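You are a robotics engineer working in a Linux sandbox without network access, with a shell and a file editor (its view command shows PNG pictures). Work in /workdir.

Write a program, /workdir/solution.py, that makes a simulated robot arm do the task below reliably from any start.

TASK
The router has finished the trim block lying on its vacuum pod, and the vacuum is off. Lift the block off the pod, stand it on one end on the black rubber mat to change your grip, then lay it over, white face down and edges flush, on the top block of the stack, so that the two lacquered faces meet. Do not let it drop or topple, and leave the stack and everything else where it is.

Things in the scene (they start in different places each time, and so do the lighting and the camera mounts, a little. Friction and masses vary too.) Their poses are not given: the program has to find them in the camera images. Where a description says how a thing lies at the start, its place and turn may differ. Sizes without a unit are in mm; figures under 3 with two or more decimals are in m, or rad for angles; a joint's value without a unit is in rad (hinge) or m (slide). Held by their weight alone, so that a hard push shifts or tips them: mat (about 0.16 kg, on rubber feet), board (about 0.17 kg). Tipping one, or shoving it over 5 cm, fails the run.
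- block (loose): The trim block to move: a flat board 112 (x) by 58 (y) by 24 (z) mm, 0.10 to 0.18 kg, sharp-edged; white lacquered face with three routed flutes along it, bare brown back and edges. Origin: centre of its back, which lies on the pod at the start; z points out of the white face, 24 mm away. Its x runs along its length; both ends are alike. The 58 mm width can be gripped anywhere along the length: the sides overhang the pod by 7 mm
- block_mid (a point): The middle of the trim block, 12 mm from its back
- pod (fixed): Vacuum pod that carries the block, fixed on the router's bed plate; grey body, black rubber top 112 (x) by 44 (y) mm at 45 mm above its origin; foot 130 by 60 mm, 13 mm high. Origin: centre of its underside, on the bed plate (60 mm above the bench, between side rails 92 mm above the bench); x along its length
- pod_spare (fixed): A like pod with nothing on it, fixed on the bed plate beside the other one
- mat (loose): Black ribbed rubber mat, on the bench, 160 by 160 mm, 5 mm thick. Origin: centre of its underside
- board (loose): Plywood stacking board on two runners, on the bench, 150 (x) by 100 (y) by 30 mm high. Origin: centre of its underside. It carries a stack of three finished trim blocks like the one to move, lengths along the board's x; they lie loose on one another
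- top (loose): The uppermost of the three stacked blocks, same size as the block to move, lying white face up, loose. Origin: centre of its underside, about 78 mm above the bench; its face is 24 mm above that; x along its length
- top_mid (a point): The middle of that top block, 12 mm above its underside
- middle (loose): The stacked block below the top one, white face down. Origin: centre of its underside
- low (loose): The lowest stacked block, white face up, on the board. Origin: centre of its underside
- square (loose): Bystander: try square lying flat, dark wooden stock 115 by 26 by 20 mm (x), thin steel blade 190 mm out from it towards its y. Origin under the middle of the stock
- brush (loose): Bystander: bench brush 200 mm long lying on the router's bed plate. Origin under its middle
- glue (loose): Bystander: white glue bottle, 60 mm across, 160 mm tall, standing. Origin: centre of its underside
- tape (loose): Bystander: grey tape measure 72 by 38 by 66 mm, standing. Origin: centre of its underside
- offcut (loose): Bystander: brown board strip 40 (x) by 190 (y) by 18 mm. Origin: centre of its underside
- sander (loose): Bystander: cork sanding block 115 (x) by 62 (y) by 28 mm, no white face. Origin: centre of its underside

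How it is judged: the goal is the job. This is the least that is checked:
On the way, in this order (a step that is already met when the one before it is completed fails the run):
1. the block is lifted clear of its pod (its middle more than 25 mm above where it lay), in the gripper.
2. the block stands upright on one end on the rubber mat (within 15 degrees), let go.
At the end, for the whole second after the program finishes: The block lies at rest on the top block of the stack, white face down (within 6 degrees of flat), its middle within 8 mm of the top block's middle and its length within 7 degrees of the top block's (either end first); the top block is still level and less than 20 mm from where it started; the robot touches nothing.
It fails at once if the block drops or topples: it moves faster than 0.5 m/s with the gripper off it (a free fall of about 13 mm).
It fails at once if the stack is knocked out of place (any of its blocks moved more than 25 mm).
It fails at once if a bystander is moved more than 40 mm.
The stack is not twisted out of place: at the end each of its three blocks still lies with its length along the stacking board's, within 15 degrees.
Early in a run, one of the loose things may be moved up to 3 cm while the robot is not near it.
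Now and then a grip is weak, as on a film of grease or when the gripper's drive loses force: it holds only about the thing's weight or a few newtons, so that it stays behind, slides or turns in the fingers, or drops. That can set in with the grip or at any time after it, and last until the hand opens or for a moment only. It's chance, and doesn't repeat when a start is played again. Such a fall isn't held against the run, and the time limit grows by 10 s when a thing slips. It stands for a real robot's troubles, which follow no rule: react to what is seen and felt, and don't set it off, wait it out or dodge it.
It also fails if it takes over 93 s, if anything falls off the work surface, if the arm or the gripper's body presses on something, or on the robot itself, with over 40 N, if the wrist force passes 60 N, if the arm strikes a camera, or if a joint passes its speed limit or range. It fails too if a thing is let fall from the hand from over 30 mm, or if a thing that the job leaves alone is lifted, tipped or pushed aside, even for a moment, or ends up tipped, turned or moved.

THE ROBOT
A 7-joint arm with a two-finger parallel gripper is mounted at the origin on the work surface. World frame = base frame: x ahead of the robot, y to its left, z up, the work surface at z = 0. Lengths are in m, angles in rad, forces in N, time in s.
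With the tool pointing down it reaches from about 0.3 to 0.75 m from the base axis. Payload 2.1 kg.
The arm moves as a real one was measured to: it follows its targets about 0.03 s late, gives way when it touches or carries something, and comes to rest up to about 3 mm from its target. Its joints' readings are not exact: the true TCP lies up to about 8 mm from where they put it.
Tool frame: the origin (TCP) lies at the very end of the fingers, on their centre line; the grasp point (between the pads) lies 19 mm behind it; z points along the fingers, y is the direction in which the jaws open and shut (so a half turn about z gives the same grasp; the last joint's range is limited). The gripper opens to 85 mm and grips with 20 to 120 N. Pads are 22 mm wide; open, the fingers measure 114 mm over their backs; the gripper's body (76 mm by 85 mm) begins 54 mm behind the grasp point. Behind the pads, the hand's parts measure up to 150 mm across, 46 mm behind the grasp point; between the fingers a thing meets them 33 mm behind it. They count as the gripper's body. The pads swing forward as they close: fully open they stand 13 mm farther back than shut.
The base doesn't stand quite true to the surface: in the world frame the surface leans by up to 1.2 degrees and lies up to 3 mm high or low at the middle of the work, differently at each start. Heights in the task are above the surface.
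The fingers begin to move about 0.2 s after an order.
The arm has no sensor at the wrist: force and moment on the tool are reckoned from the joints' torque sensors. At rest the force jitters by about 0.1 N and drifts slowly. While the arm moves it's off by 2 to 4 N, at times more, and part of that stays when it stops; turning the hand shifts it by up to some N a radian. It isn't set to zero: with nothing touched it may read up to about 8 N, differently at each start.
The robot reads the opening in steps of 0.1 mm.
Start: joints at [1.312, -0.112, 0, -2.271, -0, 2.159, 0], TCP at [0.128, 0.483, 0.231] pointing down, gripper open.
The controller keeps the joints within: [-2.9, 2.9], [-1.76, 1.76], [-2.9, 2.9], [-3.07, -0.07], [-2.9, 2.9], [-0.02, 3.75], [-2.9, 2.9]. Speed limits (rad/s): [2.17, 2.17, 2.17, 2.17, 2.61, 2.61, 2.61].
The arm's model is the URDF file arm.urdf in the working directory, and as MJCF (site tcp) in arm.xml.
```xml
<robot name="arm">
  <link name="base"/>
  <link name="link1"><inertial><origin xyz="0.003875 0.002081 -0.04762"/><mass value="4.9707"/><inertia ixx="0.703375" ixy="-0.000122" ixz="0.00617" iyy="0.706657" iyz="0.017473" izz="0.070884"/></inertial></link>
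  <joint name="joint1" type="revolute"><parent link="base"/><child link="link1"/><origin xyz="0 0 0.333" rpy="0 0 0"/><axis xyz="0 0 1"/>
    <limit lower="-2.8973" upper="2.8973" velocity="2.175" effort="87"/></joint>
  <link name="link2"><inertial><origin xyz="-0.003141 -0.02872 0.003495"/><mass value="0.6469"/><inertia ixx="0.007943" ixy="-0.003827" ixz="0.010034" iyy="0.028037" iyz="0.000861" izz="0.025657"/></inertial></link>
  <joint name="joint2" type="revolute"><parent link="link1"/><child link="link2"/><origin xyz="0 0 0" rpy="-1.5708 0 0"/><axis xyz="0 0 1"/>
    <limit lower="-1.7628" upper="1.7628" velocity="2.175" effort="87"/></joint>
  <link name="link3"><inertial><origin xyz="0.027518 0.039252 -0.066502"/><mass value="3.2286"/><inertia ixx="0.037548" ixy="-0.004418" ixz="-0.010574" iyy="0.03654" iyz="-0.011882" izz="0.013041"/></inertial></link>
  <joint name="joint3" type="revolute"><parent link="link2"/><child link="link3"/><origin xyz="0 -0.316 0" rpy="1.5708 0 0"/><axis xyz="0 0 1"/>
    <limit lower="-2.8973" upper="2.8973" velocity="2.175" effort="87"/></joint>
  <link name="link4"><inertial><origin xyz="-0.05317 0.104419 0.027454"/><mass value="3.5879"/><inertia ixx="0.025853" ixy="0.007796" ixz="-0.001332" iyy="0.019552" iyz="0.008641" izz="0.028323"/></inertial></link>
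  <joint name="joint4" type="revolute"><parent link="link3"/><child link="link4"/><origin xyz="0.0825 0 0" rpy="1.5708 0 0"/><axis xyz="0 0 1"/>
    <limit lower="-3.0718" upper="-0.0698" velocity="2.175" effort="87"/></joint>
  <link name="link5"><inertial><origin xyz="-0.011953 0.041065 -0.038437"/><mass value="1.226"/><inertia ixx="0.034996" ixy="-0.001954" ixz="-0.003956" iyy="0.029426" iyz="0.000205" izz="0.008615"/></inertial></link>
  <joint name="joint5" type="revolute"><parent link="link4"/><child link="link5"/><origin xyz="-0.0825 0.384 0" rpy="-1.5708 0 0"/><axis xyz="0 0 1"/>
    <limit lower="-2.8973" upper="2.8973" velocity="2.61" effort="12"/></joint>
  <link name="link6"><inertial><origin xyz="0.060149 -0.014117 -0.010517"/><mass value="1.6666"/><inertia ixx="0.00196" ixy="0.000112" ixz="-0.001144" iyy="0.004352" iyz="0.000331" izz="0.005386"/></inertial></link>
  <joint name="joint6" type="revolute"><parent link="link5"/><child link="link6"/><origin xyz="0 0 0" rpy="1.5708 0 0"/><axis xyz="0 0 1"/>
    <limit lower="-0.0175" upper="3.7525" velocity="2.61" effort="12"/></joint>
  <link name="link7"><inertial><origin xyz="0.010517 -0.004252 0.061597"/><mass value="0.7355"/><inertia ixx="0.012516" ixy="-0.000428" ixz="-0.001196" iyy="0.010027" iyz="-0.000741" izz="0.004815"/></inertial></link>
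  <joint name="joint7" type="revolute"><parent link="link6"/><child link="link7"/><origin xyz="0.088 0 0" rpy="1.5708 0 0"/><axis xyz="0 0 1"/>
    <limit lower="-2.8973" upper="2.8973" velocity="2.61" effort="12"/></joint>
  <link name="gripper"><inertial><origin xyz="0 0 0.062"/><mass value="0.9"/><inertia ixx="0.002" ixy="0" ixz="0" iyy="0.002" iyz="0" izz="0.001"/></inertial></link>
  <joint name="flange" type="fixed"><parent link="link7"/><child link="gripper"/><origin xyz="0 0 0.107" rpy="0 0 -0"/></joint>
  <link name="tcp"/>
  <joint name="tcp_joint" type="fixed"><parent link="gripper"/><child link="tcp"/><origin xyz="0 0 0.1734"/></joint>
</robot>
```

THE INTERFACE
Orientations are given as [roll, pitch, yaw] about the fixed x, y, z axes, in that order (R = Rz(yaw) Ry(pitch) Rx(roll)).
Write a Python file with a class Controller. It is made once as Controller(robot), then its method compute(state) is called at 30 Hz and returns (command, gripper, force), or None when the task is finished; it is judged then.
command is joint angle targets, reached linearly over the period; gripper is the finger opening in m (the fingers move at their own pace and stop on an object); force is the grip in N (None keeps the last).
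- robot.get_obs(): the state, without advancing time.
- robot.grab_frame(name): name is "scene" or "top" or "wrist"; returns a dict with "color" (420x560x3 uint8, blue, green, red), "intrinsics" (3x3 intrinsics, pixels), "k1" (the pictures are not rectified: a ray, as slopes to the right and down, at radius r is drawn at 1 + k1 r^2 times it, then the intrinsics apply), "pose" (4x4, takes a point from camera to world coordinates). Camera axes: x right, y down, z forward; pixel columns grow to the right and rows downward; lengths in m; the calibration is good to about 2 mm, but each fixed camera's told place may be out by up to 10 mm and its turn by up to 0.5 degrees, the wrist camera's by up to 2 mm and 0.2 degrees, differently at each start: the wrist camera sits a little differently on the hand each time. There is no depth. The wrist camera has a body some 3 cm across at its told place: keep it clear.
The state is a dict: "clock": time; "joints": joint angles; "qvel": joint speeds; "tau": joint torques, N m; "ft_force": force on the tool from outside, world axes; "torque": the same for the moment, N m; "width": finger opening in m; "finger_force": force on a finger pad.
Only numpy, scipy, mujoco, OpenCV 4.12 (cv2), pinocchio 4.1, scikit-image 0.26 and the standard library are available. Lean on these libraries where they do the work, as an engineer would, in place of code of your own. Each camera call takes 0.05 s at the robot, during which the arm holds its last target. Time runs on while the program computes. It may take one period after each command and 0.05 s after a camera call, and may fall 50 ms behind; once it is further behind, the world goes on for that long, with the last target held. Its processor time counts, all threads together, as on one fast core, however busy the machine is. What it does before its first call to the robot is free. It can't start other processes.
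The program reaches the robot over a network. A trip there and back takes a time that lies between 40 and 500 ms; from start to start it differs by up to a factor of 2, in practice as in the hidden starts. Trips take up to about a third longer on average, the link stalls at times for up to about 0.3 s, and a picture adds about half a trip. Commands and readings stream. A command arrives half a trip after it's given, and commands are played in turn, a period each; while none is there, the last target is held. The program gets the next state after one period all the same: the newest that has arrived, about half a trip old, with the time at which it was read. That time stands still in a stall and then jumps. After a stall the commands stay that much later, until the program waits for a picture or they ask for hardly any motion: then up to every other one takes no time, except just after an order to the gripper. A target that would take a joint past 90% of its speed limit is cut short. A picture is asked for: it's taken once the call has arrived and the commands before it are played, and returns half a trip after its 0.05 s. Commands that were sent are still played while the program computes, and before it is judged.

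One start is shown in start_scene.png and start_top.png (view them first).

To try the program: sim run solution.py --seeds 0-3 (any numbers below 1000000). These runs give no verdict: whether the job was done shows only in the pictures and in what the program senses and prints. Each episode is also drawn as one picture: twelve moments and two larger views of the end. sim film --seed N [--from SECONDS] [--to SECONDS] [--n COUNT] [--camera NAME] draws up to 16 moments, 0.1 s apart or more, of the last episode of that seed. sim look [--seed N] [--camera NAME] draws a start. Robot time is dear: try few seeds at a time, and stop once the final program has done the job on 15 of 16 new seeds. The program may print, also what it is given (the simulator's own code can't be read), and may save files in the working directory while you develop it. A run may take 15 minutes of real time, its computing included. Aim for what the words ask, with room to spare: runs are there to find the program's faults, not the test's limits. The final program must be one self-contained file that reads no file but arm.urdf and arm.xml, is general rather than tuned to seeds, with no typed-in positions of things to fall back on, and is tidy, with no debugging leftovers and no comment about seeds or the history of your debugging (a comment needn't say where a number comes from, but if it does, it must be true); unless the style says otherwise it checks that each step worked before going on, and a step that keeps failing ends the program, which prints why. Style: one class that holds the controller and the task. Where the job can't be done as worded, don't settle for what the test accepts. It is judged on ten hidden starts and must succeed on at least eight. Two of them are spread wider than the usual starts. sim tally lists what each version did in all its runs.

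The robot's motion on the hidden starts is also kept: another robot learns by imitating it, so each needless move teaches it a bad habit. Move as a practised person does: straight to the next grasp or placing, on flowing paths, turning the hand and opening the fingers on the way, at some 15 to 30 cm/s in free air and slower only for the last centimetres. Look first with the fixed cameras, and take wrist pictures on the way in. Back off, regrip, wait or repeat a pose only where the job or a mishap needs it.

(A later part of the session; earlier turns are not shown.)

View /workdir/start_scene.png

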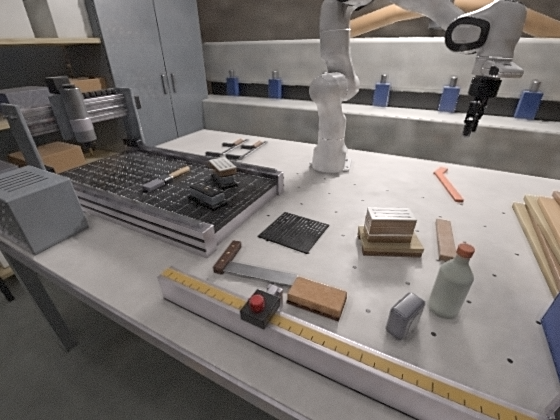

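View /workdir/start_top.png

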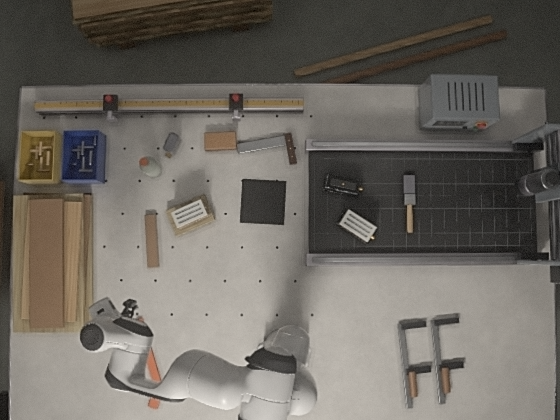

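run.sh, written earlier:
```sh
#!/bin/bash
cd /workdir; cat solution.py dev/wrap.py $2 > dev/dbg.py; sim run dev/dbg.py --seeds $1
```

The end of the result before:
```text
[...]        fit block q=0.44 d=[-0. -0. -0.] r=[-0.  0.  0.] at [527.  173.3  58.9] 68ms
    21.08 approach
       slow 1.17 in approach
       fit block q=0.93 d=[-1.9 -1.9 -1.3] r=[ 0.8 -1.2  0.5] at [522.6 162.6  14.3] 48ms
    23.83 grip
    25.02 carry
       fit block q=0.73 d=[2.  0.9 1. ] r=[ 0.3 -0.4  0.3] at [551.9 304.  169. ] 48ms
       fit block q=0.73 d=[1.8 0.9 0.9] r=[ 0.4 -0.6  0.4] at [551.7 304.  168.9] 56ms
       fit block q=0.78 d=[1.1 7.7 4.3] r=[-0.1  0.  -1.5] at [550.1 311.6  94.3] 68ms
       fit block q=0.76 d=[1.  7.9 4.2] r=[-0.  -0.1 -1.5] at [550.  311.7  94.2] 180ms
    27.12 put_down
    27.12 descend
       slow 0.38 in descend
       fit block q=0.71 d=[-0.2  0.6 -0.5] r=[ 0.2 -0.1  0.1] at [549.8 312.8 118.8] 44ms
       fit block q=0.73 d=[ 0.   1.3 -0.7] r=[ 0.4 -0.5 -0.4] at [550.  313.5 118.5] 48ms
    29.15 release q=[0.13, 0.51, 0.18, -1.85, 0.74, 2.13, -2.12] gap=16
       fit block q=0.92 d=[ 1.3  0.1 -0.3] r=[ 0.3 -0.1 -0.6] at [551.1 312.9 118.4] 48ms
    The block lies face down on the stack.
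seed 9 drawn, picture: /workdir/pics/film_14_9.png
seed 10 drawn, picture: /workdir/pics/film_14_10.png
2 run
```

```bash
cd /workdir; python - <<'E'
import pickle,cv2,numpy as np
L=pickle.load(open('dev/logs/8f6190.pkl','rb'))
a=[]
for i,(n,f) in enumerate(L['frames']):
    im=f['color'].copy()
    if n=='top': im=cv2.resize(im[130:265,200:380],(560,420),interpolation=cv2.INTER_CUBIC)
    cv2.putText(im,f'{i} {n}',(5,25),0,.8,(0,255,255),2); a.append(im)
a=[a[i] for i in (4,5,6,9,10,11,12,13,14,17,18,19,20,21,22,23) if i<len(a)]
a+=[a[0]*0]*(-len(a)%4)
cv2.imwrite('m1.png',np.vstack([np.hstack(a[i:i+4]) for i in range(0,len(a),4)]))
E
```

View /workdir/m1.png

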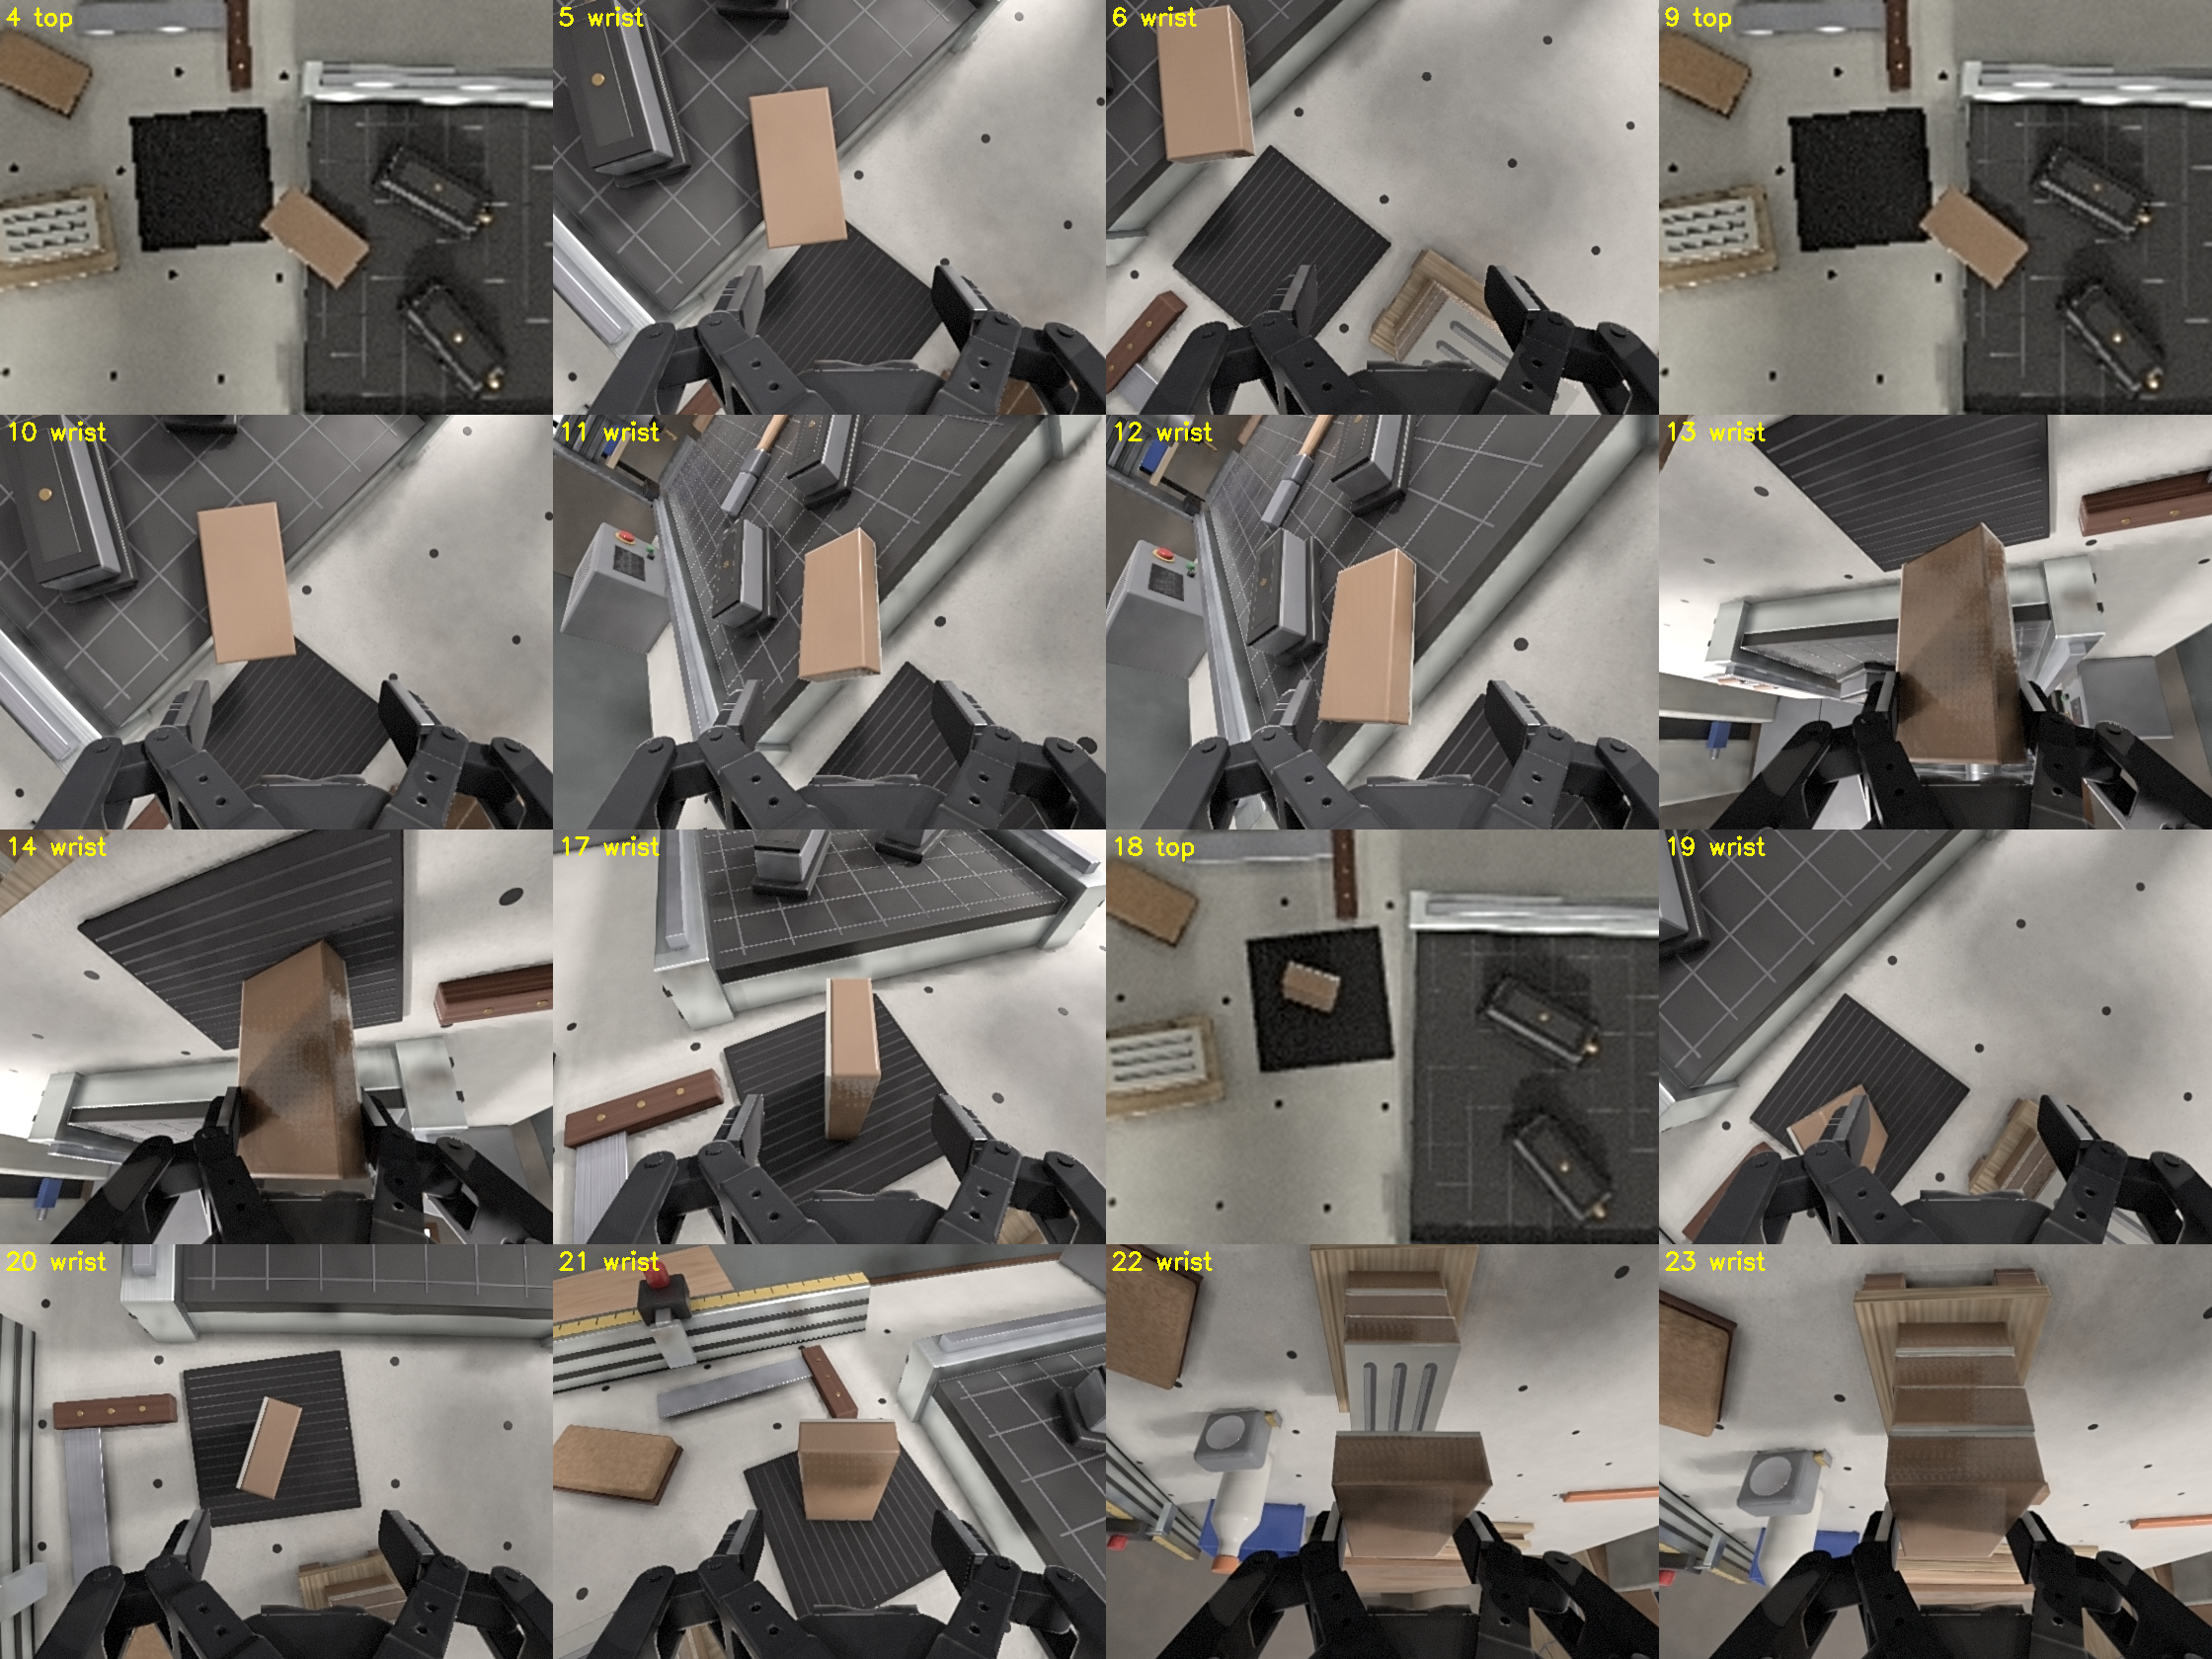

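```bash
cd /workdir; PYTHONPATH=dev python - <<'E'
from ed import *
between("    count = np.clip(np.prod","    scale = view",'''    coarseness = next(each for each in np.arange(1, 9, 0.25)
                      if np.prod(np.maximum(1, 2 * ranges / grain / each)) < 8192)
    count = max(128, np.prod(np.maximum(1, 2 * ranges / grain / coarseness)))
    steps = (qmc.Sobol(6, seed=0).random_base2(round(np.log2(count))) * 2 - 1) * ranges
''')
rep('''    for reach, points in ((0.003, useful[::2]), (0.002, useful), (0.0013, useful)):
''','''    for reach in np.geomspace(0.003 * coarseness, 0.0013, 3 if coarseness == 1 else 6):
        points = useful[::2] if len(steps) > 1000 else useful
''')
rep("max(map(refine, starts)","max(map(refine, [np.zeros(6), *starts[-3:]])")
rep("    starts = [np.zeros(6)]\n","    starts = []\n")
rep('''def locate_widening(view, model, searches, pivot=None, screens=()):''','''def coat_share(view, block):
    """The share of a block's visible faces that has the right colour, brown or white."""
    eye = apply(np.linalg.inv(block), view.frame["pose"][:3, 3])
    grid = np.array(list(itertools.product((-0.7, -0.3, 0.3, 0.7), repeat=2)))
    right, total = 0.0, 1e-9
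    for axis in range(3):
        side = np.sign(eye[axis])
        facing = max(0, abs(eye[axis]) - BLOCK[axis]) / BLOCK[axis]
        points = apply(block, np.insert(grid, axis, side, axis=1) * BLOCK)
        pixels = project(view.frame, apply(np.linalg.inv(view.frame["pose"]), points))
        light, warmth = (sample(view.tones, pixels[None])[0] - np.median(view.tones[::8, ::8], axis=(0, 1))).T
        right += facing * np.mean((warmth < 0.12) & (light > -0.3) if axis == 2 and side > 0 else warmth > 0.1)
        total += facing
    return right / total


def locate_widening(view, model, searches, pivot=None, screens=(), least=FAIR_FIT):''')
rep("best, best_quality = None, FAIR_FIT\n","best, best_quality = None, least\n")
rep('''        wide = spread((50, 50, 8), (3, 3, 15))
''','''        wide = spread((50, 50, 12), (10, 10, 15))
''')
rep("[(block, near), (turned_over, near), (block, wide)])","[(block, near), (turned_over, near), (block, wide)], least=0.52)")
rep('''        white = (lighter > 0.35) & ~dark_areas(grey_of(after))
        patches = morph(morph((brown | white) & WITHIN_REACH,''','''        patches = morph(morph(brown & WITHIN_REACH,''')
between("        sides = [turn(\"x\", quarter","    def look(self",'''        flat = [turn("x", angle) for angle in (0, np.pi)]
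        on_edge = [turn("x", angle) for angle in (np.pi / 2, -np.pi / 2)]
        on_end = [turn("yz", (np.pi / 2, angle)) for angle in np.arange(4) * np.pi / 2]
        heights = self.support_heights(spot[:3, 3])
        level, leaning = spread((28, 28, 10), (3, 3, 18)), spread((25, 25, 35), (45, 22, 20))
        guesses = [(height, side, level) for sides in (flat, on_edge) for height in heights for side in sides]
        guesses += [(heights[0], side, level) for side in on_end]
        guesses += [(np.mean(heights[:2]) + 0.015, turn("y", pitch) @ side, leaning)
                    for side in flat + on_edge for pitch in (0, -0.7, 0.7)]
        best, best_quality = None, 0.55
        for height, side, ranges in guesses:
            pivot = pose((*spot[:2, 3], height + np.abs(side[2]) @ BLOCK), spot[:3, :3])
            block, quality = locate(view, self.block_edges, pivot @ pose(rotation=side), ranges, pivot)
            if quality < 0.35 or coat_share(view, block) < 0.6:
                continue
            block, quality = locate(view, self.block_edges, block, spread((6, 6, 12), (12, 12, 6)))
            if quality > best_quality and np.linalg.norm((block - self.top)[:3, 3]) > 0.018:
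                best, best_quality = block, quality
            if best_quality > SURE_FIT:
                break
        return best

''')
rep('''        near = {height for height, distance in self.obstacles
                if distance[row, column] < 0.02 and floor < height <= POD_TOP}
''','''        near = {height for height, distance in self.obstacles
                if distance[row, column] < 0.03 and floor < height <= STACK_TOP + 0.005}
''')
rep('''        options = []
        for yaw, tilt in itertools.product(np.radians(range(0, 360, 45)), np.radians((0, 35))):
            camera = pose(spot[:3, 3], turn("yz", (np.pi + tilt, yaw))) @ pose((0, 0, -0.3))
''','''        options = []
        for yaw in np.radians(range(0, 360, 30)):
            camera = backed_off(pose(spot[:3, 3], turn("xz", (np.radians(155), yaw))), 0.32)
''')
save()
E
cat > dev/rec_test.py <<'E'
import sys; sys.path.insert(0,'.'); sys.path.insert(0,'dev')
from show import *
def setup(k,bias):
    L=pickle.load(open(f'dev/logs/{k}.pkl','rb')); fr=L['frames']
    class R:
        def grab_frame(s,n): return fr[0][1] if n=='wrist' else fr[1][1]
    c=Controller(R()); c.target=np.array(L['states'][0][0]['joints']); c.survey(); c.correct_overview(np.array(bias)/1000); return c,fr
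def paint(fr,T,rng):
    im=cv2.resize(fr['color'],None,fx=3,fy=3); Ci=np.linalg.inv(fr['pose']); eye=apply(np.linalg.inv(T),fr['pose'][:3,3]); light=np.array([.3,.2,.93])
    def poly(P,col):
        uv=project(fr,apply(Ci@T,np.array(P))); cv2.fillConvexPoly(im,np.rint(((uv+.5)*3-.5)*8).astype(np.int32),[float(x) for x in col],8,3)
    for lo,hi,col in ((-.012,.010,(125,150,185)),(.010,.012,(205,205,208))):
        h=np.array([.056,.029,(hi-lo)/2]); c0=np.array([0,0,(hi+lo)/2])
        for a in range(3):
            for s in(-1,1):
                if (eye-c0)[a]*s>h[a] and not(a==2 and (s>0)==(lo<0)):
                    sh=.55+.45*max(0,T[:3,a]@light*s)
                    poly([c0+np.insert(np.array(g,float),a,s)*h for g in((-1,-1),(1,-1),(1,1),(-1,1))],np.array(col)*sh)
                    if a==2 and s>0:
                        for y in(-.016,0,.016):
                            poly([(np.sign(np.cos(t))*.042+.0035*np.cos(t),y+.0035*np.sin(t),.012) for t in np.arange(.1,6.3,.3)],np.array(col)*sh*.65)
    im=cv2.GaussianBlur(cv2.resize(im,(560,420),interpolation=cv2.INTER_AREA),(0,0),.5)+rng.normal(0,2,(420,560,3))
    return dict(fr,color=im.clip(0,255).astype(np.uint8))
if __name__=='__main__':
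  for k,b in (('8f6190',(8,8,0)),('200e81',(4,10,0)),('fce86d',(-5,-3,0)),('bdb57b',(9,-12,0))):
    c,fr=setup(k,b)
    for i,(n,f) in enumerate(fr):
        if n=='top' and i>3:
            sp=c.changed_spots(f); print(k,i,[s[:3,3]*1000 for s in sp])
            for j in (1,2):
                t=time.process_time(); r=c.recognise(mkview(c,fr[i+j][1],[]),sp[0]); print('  ',None if r is None else (r[:3,3]*1000,r[2,:3]),f'{time.process_time()-t:.1f}s')
                if r is not None: break
  c,fr=setup('8f6190',(8,8,0)); rng=np.random.default_rng(1); bg=fr[7][1]; ims=[]
  for i in range(16):
    P=bg['pose']; p=P[:3,3]+P[:3,2]*.29+rng.normal(0,.015,3)*(1,1,0); yaw=rng.uniform(0,6.3)
    ang=[rng.integers(4)*90+rng.uniform(-40,40),rng.uniform(-8,8)] if i%2 else [rng.integers(2)*180+rng.uniform(-10,10),rng.uniform(-45,45)]
    p[2]=.1; T=pose(p,turn('xyz',(*np.radians(ang),yaw))); f=paint(bg,T,rng)
    spot=pose((p[0]+rng.normal(0,.007),p[1]+rng.normal(0,.007),.06),turn('z',yaw+rng.normal(0,.1)))
    t=time.process_time(); r=c.recognise(mkview(c,f,[]),spot)
    print(np.array(ang),None if r is None else (round(np.linalg.norm((r-T)[:3,3])*1000,1),round(np.degrees(np.arccos(np.clip(r[:3,2]@T[:3,2],-1,1))),1)),f'{time.process_time()-t:.1f}s')
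E
NEW=1 python dev/rec_test.py
```

```text
8f6190 4 [array([530.1, -75.4,  60. ]), array([ 580.8, -209.2,  105. ])]
   (array([530.7, -76.9,  73.4]), array([-0.,  0., -1.])) 0.3s
8f6190 9 [array([530.3, -75.1,  60. ]), array([ 580.8, -209.2,  105. ])]
   (array([530.7, -76.8,  73.9]), array([ 0.,  0., -1.])) 0.3s
8f6190 18 [array([617.2,  54.4,   2.5]), array([ 580.8, -209.2,  105. ])]
   None 3.0s
   (array([615. ,  52.6,  62.5]), array([-1., -0., -0.])) 1.8s
200e81 6 [array([438.4, 117.3,   2.5]), array([ 392.7, -216.4,  105. ])]
   (array([445.4, 116.5,  14.4]), array([-0. , -0.1,  1. ])) 0.3s
fce86d 7 [array([590.5, 198.4,   2.5]), array([ 440.6, -202.4,  105. ])]
   (array([590.6, 201.6,  10.5]), array([ 0., -0., -1.])) 0.3s
bdb57b 7 [array([522.2, 160.6,   2.5]), array([ 567.3, -235.6,  105. ])]
   (array([524.6, 164.6,  15.4]), array([ 0., -0., -1.])) 0.3s
[-1.5 29.5] (np.float64(0.1), np.float64(0.3)) 0.7s
[50.1  3.8] (np.float64(0.7), np.float64(0.2)) 2.9s
[-3.8 14.5] (np.float64(1.2), np.float64(2.0)) 0.3s
[243.8   4.4] (np.float64(0.5), np.float64(0.3)) 4.9s
[ -3.6 -25.6] (np.float64(1.3), np.float64(1.1)) 0.6s
[-30.7  -1.4] (np.float64(0.5), np.float64(0.2)) 0.4s
[  8.3 -33.4] (np.float64(0.3), np.float64(0.8)) 0.6s
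[70.1 -4.6] (np.float64(8.9), np.float64(16.6)) 1.0s
[177.   35.7] (np.float64(1.7), np.float64(0.3)) 5.0s
[-3.5  6.8] (np.float64(0.6), np.float64(0.6)) 0.4s
[ 9.1 -8.8] (np.float64(0.4), np.float64(2.5)) 0.3s
[178.9   2.4] (np.float64(0.7), np.float64(1.0)) 0.4s
[ -5.  -33.9] (np.float64(1.3), np.float64(0.4)) 2.3s
[178.1  -4.5] (np.float64(0.8), np.float64(1.4)) 0.3s
[ 6.8 16.2] (np.float64(0.4), np.float64(1.8)) 0.3s
[76.7  3.1] (np.float64(23.3), np.float64(11.6)) 0.9s
```

```bash
cd /workdir; (cat dev/inj.py; echo "INJ={1:(5,7,.07)}") > dev/i1.py; dev/run.sh 11 dev/i1.py | cut -c1-150 | awk '!/q=0\.[0-3]/'
(cat dev/inj.py; echo "INJ={1:(30,1,.07),2:(30,1,.07)}") > dev/i1.py; dev/run.sh 12 dev/i1.py | cut -c1-150 | awk '!/q=0\.[0-3]/'
```

```text
seed 11: ran (31.83 s, 0.6 s of it while the program computed)
  peaks (forces smoothed over 0.04 s; joint_speed as a share of its limit): {'wrist_N': 9.09, 'joint_speed': 0.64}
  printed:
    log 260236
    0.00 approach
       slow 0.45 in approach
       fit block q=0.99 d=[19.9 -0.6 -4.2] r=[ 0.8 -0.7 -0.6] at [ 436.9 -164.6  112.8] 99ms
    4.28 grip
       resurvey [0. 0.] [0. 0.] [0. 0.] bias [19.9 -0.6 -0. ]
    5.58 carry
       WEAK True 6.18 0.0 w=0.0612
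    The block has slipped out of the hand.
    6.78 search
       WEAK False 6.78 0.0 w=0.0105
       fit block q=0.99 d=[ 3.3 -2.6  2.8] r=[-0.4 -0.9 -1.8] at [ 450.  -150.5  119.8] 99ms
       fit block q=0.99 d=[ 0.1 -0.1 -0.1] r=[-0.  -0.3  0.1] at [ 450.1 -150.6  119.7] 48ms
    13.36 approach
       slow 0.29 in approach
       fit block q=0.98 d=[-2.4  2.7 -6.3] r=[ 0.8 -0.3  0.2] at [ 447.7 -148.   113.4] 63ms
    15.56 grip
    16.81 carry
       fit block q=0.92 d=[ 0.4  2.9 -1.3] r=[2.  0.2 0.1] at [538.6  47.1 113. ] 44ms
       fit mat q=0.90 d=[-5.7 22.1 -3.1] r=[-0.4 -0.9 -1. ] at [536.2  67.6  -0.6] 40ms
    19.23 put_down
    19.23 descend
       fit block q=0.90 d=[-0.  -0.1  0. ] r=[0.1 0.  0. ] at [541.2  45.2  60.5] 48ms
    21.07 release q=[-0.25, 0.41, 0.09, -2.13, 0.82, 2.23, -2.35] gap=13
    21.57 approach
       fit block q=0.95 d=[-3.   6.9 -2.5] r=[-0.3 -0.7  2. ] at [538.2  52.1  58.1] 52ms
    23.69 grip
    24.73 carry
       fit block q=0.80 d=[ 0.2  1.3 -1.3] r=[ 0.3 -0.1 -0.2] at [438.9 227.6 166.8] 40ms
       fit block q=0.81 d=[ 0.5  1.5 -1.3] r=[ 0.5 -0.3 -0.6] at [439.2 227.7 166.8] 52ms
       fit block q=0.80 d=[ 5.7 -1.7 -2.1] r=[ 0.  -0.4  0.4] at [445.6 226.7  87.9] 64ms
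       fit block q=0.82 d=[ 5.7 -1.7 -2.1] r=[-0.  -0.4  0.4] at [445.6 226.7  87.9] 184ms
    26.98 put_down
    26.98 descend
       slow 0.36 in descend
       fit block q=0.72 d=[0.3 0.1 0.1] r=[-0.2 -0.2 -0.3] at [445.6 227.3 112.2] 52ms
       fit block q=0.74 d=[0.6 0.  0.2] r=[-0.1 -0.4 -0.7] at [445.9 227.2 112.4] 52ms
    29.01 release q=[0.16, 0.23, 0.03, -2.27, 0.82, 2.14, -2.37] gap=14
       fit block q=0.95 d=[ 0.1  0.4 -1.8] r=[-0.2 -0.4  0.2] at [445.7 227.7 110.4] 48ms
    The block lies face down on the stack.
seed 11 drawn, picture: /workdir/pics/film_15_11.png
1 run
seed 12: ran (23.04 s, 0.32 s of it while the program computed)
  peaks (forces smoothed over 0.04 s; joint_speed as a share of its limit): {'wrist_N': 9.32, 'joint_speed': 0.66}
  printed:
    log f5c7ce
    0.00 approach
       slow 0.41 in approach
       fit block q=0.96 d=[  1.2 -18.7   7. ] r=[-0.8 -0.2 -1.3] at [ 589.2 -200.7  124. ] 67ms
    5.11 grip
       resurvey [-12.  12.] [0. 0.] [0. 0.] bias [  1.2 -18.7   0. ]
    6.40 carry
       WEAK True 7.96 0.0 w=0.0593
       WEAK False 7.99 80.6 w=0.0561
       fit block q=0.97 d=[-1.2 -1.8 -2.9] r=[-0.7 -1.4  0.2] at [493.   48.  114.2] 56ms
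       fit mat q=1.00 d=[ 2.4  8.9 -0.3] r=[ 0.1 -0.7  0.6] at [498.6  57.2   2.2] 64ms
    8.93 put_down
    8.93 descend
       fit block q=0.92 d=[0.1 0.2 0.1] r=[-0.1 -0.3  0.2] at [494.6  50.5  63.3] 52ms
    10.96 release q=[0.43, 0.47, -0.08, -2.0, -0.54, 1.95, 2.52] gap=32
    11.53 approach
       fit block q=0.96 d=[-0.9 -9.5  0.2] r=[-1.1 -0.8  1.5] at [493.7  41.   63.5] 60ms
    13.83 grip
    14.93 carry
       WEAK True 16.43 0.1 w=0.0584
       WEAK False 16.50 85.7 w=0.0558
       fit block q=0.80 d=[ 1.3  2.3 -2.9] r=[ 0.3 -0.5 -0. ] at [583.1 290.8 167.4] 48ms
       fit block q=0.83 d=[ 6.  -1.2  2.9] r=[-0.  -0.4  1.2] at [589.2 287.1  92.9] 68ms
    18.12 put_down
    18.12 descend
       fit block q=0.83 d=[ 0.1  0.2 -0.4] r=[-0.6 -0.1 -0.2] at [589.  288.  116.4] 56ms
    20.12 release q=[0.26, 0.34, 0.13, -2.14, 1.29, 2.71, -1.92] gap=19
       fit block q=0.85 d=[ 2.8 -0.5 -0.4] r=[ 1.  -0.8 -2.2] at [591.9 287.5 116. ] 40ms
    The block lies face down on the stack.
seed 12 drawn, picture: /workdir/pics/film_16_12.png
1 run
```

```bash
cd /workdir; python dev/show.py f5c7ce:4:5:6:7 260236:10:13; python dev/trace.py f5c7ce 18.1 21.3 3
```

View /workdir/m1.png

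```text
block 0.96->0.96 d [-0.9 -9.5  0.2] [-1.1 -0.8  1.5] vs old [0. 0. 0.] 70ms
block 0.80->0.80 d [ 1.3  2.3 -2.9] [ 0.3 -0.5 -0. ] vs old [0. 0. 0.] 54ms
block 0.83->0.83 d [ 6.  -1.2  2.9] [-0.  -0.4  1.2] vs old [0. 0. 0.] 59ms
block 0.83->0.83 d [ 0.1  0.2 -0.4] [-0.6 -0.1 -0.2] vs old [0. 0. 0.] 46ms
block 0.80->0.80 d [ 5.7 -1.7 -2.1] [ 0.  -0.4  0.4] vs old [0. 0. 0.] 72ms
block 0.74->0.74 d [0.6 0.  0.2] [-0.1 -0.4 -0.7] vs old [0. 0. 0.] 56ms
18.28 descend cmd [584.3 289.  169.2] act [583.4 288.2 169.7] F [-0.1  4.4 -2.6] w 0 55.8 ff 85
18.36 descend cmd [586.2 288.  160.2] act [583.4 288.2 169.7] F [-0.1  4.1 -2.5] w 0 55.8 ff 85
18.49 descend cmd [588.  287.2 146.8] act [583.4 288.2 169.7] F [-0.2  4.2 -2.4] w 0 55.8 ff 85
18.59 descend cmd [588.4 286.9 136.2] act [583.3 288.2 169.5] F [ 0.   4.3 -1.9] w 0 55.8 ff 85
18.68 descend cmd [588.4 286.9 130.1] act [582.7 288.  165.4] F [ 1.   3.7 -0.3] w 0 55.8 ff 85
18.78 descend cmd [588.4 286.9 126.8] act [583.8 286.7 152.1] F [ 1.1  4.8 -1.1] w 0 55.8 ff 85
18.86 descend cmd [588.6 287.  124.7] act [585.5 285.2 139.2] F [ 1.4  4.1 -2.3] w 0 55.8 ff 85
18.98 descend cmd [588.9 287.2 122.8] act [587.1 284.7 127. ] F [ 2.3  3.4 -2. ] w 0 55.8 ff 85
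19.07 descend cmd [589.1 287.2 121.1] act [586.9 286.3 126.4] F [ 1.7  3.8 -1. ] w 0 55.8 ff 85
19.18 descend cmd [589.4 287.  119.3] act [586.7 286.8 125.7] F [ 2.   4.7 -0.5] w 0 55.8 ff 85
19.29 descend cmd [589.5 286.9 117.7] act [586.5 285.9 122.2] F [ 1.5  4.8 -1.2] w 0 55.8 ff 85
19.38 descend cmd [589.5 286.9 116.6] act [586.9 286.  120.2] F [ 2.1  5.2 -0.9] w 0 55.8 ff 85
19.48 descend cmd [589.5 286.9 116.1] act [587.3 286.4 119. ] F [ 2.1  5.5 -0.8] w 0 55.8 ff 85
19.59 descend cmd [589.5 286.9 116. ] act [587.4 286.1 117.2] F [1.3 5.4 0.3] w 0 55.8 ff 85
20.18 release cmd [589.5 286.9 116. ] act [588.1 286.4 117.2] F [1.3 4.7 2.7] w 85 55.8 ff 85
20.27 release cmd [589.5 286.9 116. ] act [588.1 286.4 117.2] F [1.4 4.7 2.7] w 85 55.8 ff 85
20.39 release cmd [589.5 286.9 116. ] act [588.1 286.4 117.2] F [1.4 4.6 2.6] w 85 55.8 ff 85
20.48 release cmd [589.5 286.9 116. ] act [588.1 286.4 117.2] F [1.4 4.7 2.7] w 85 55.8 ff 85
20.57 release cmd [589.5 286.9 116. ] act [588.1 286.4 117.2] F [1.3 4.7 2.7] w 85 55.8 ff 85
20.68 release cmd [589.4 286.8 116.2] act [587.7 286.3 115.8] F [ 1.6  5.3 -0.5] w 85 68.7 ff 0
20.79 release cmd [588.  283.9 122.8] act [587.9 286.3 115.2] F [ 1.9  5.2 -0.6] w 85 83.1 ff 0
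20.88 release cmd [584.1 275.3 141.4] act [588.2 286.4 115.6] F [ 1.8  5.1 -0.5] w 85 85.0 ff 0
20.99 release cmd [580.2 266.8 160.1] act [588.3 286.4 115.7] F [ 1.8  5.2 -0.7] w 85 85.0 ff 0
21.08 release cmd [578.8 263.8 166.6] act [588.6 286.2 116.3] F [ 1.7  5.3 -2.5] w 85 85.0 ff 0
```

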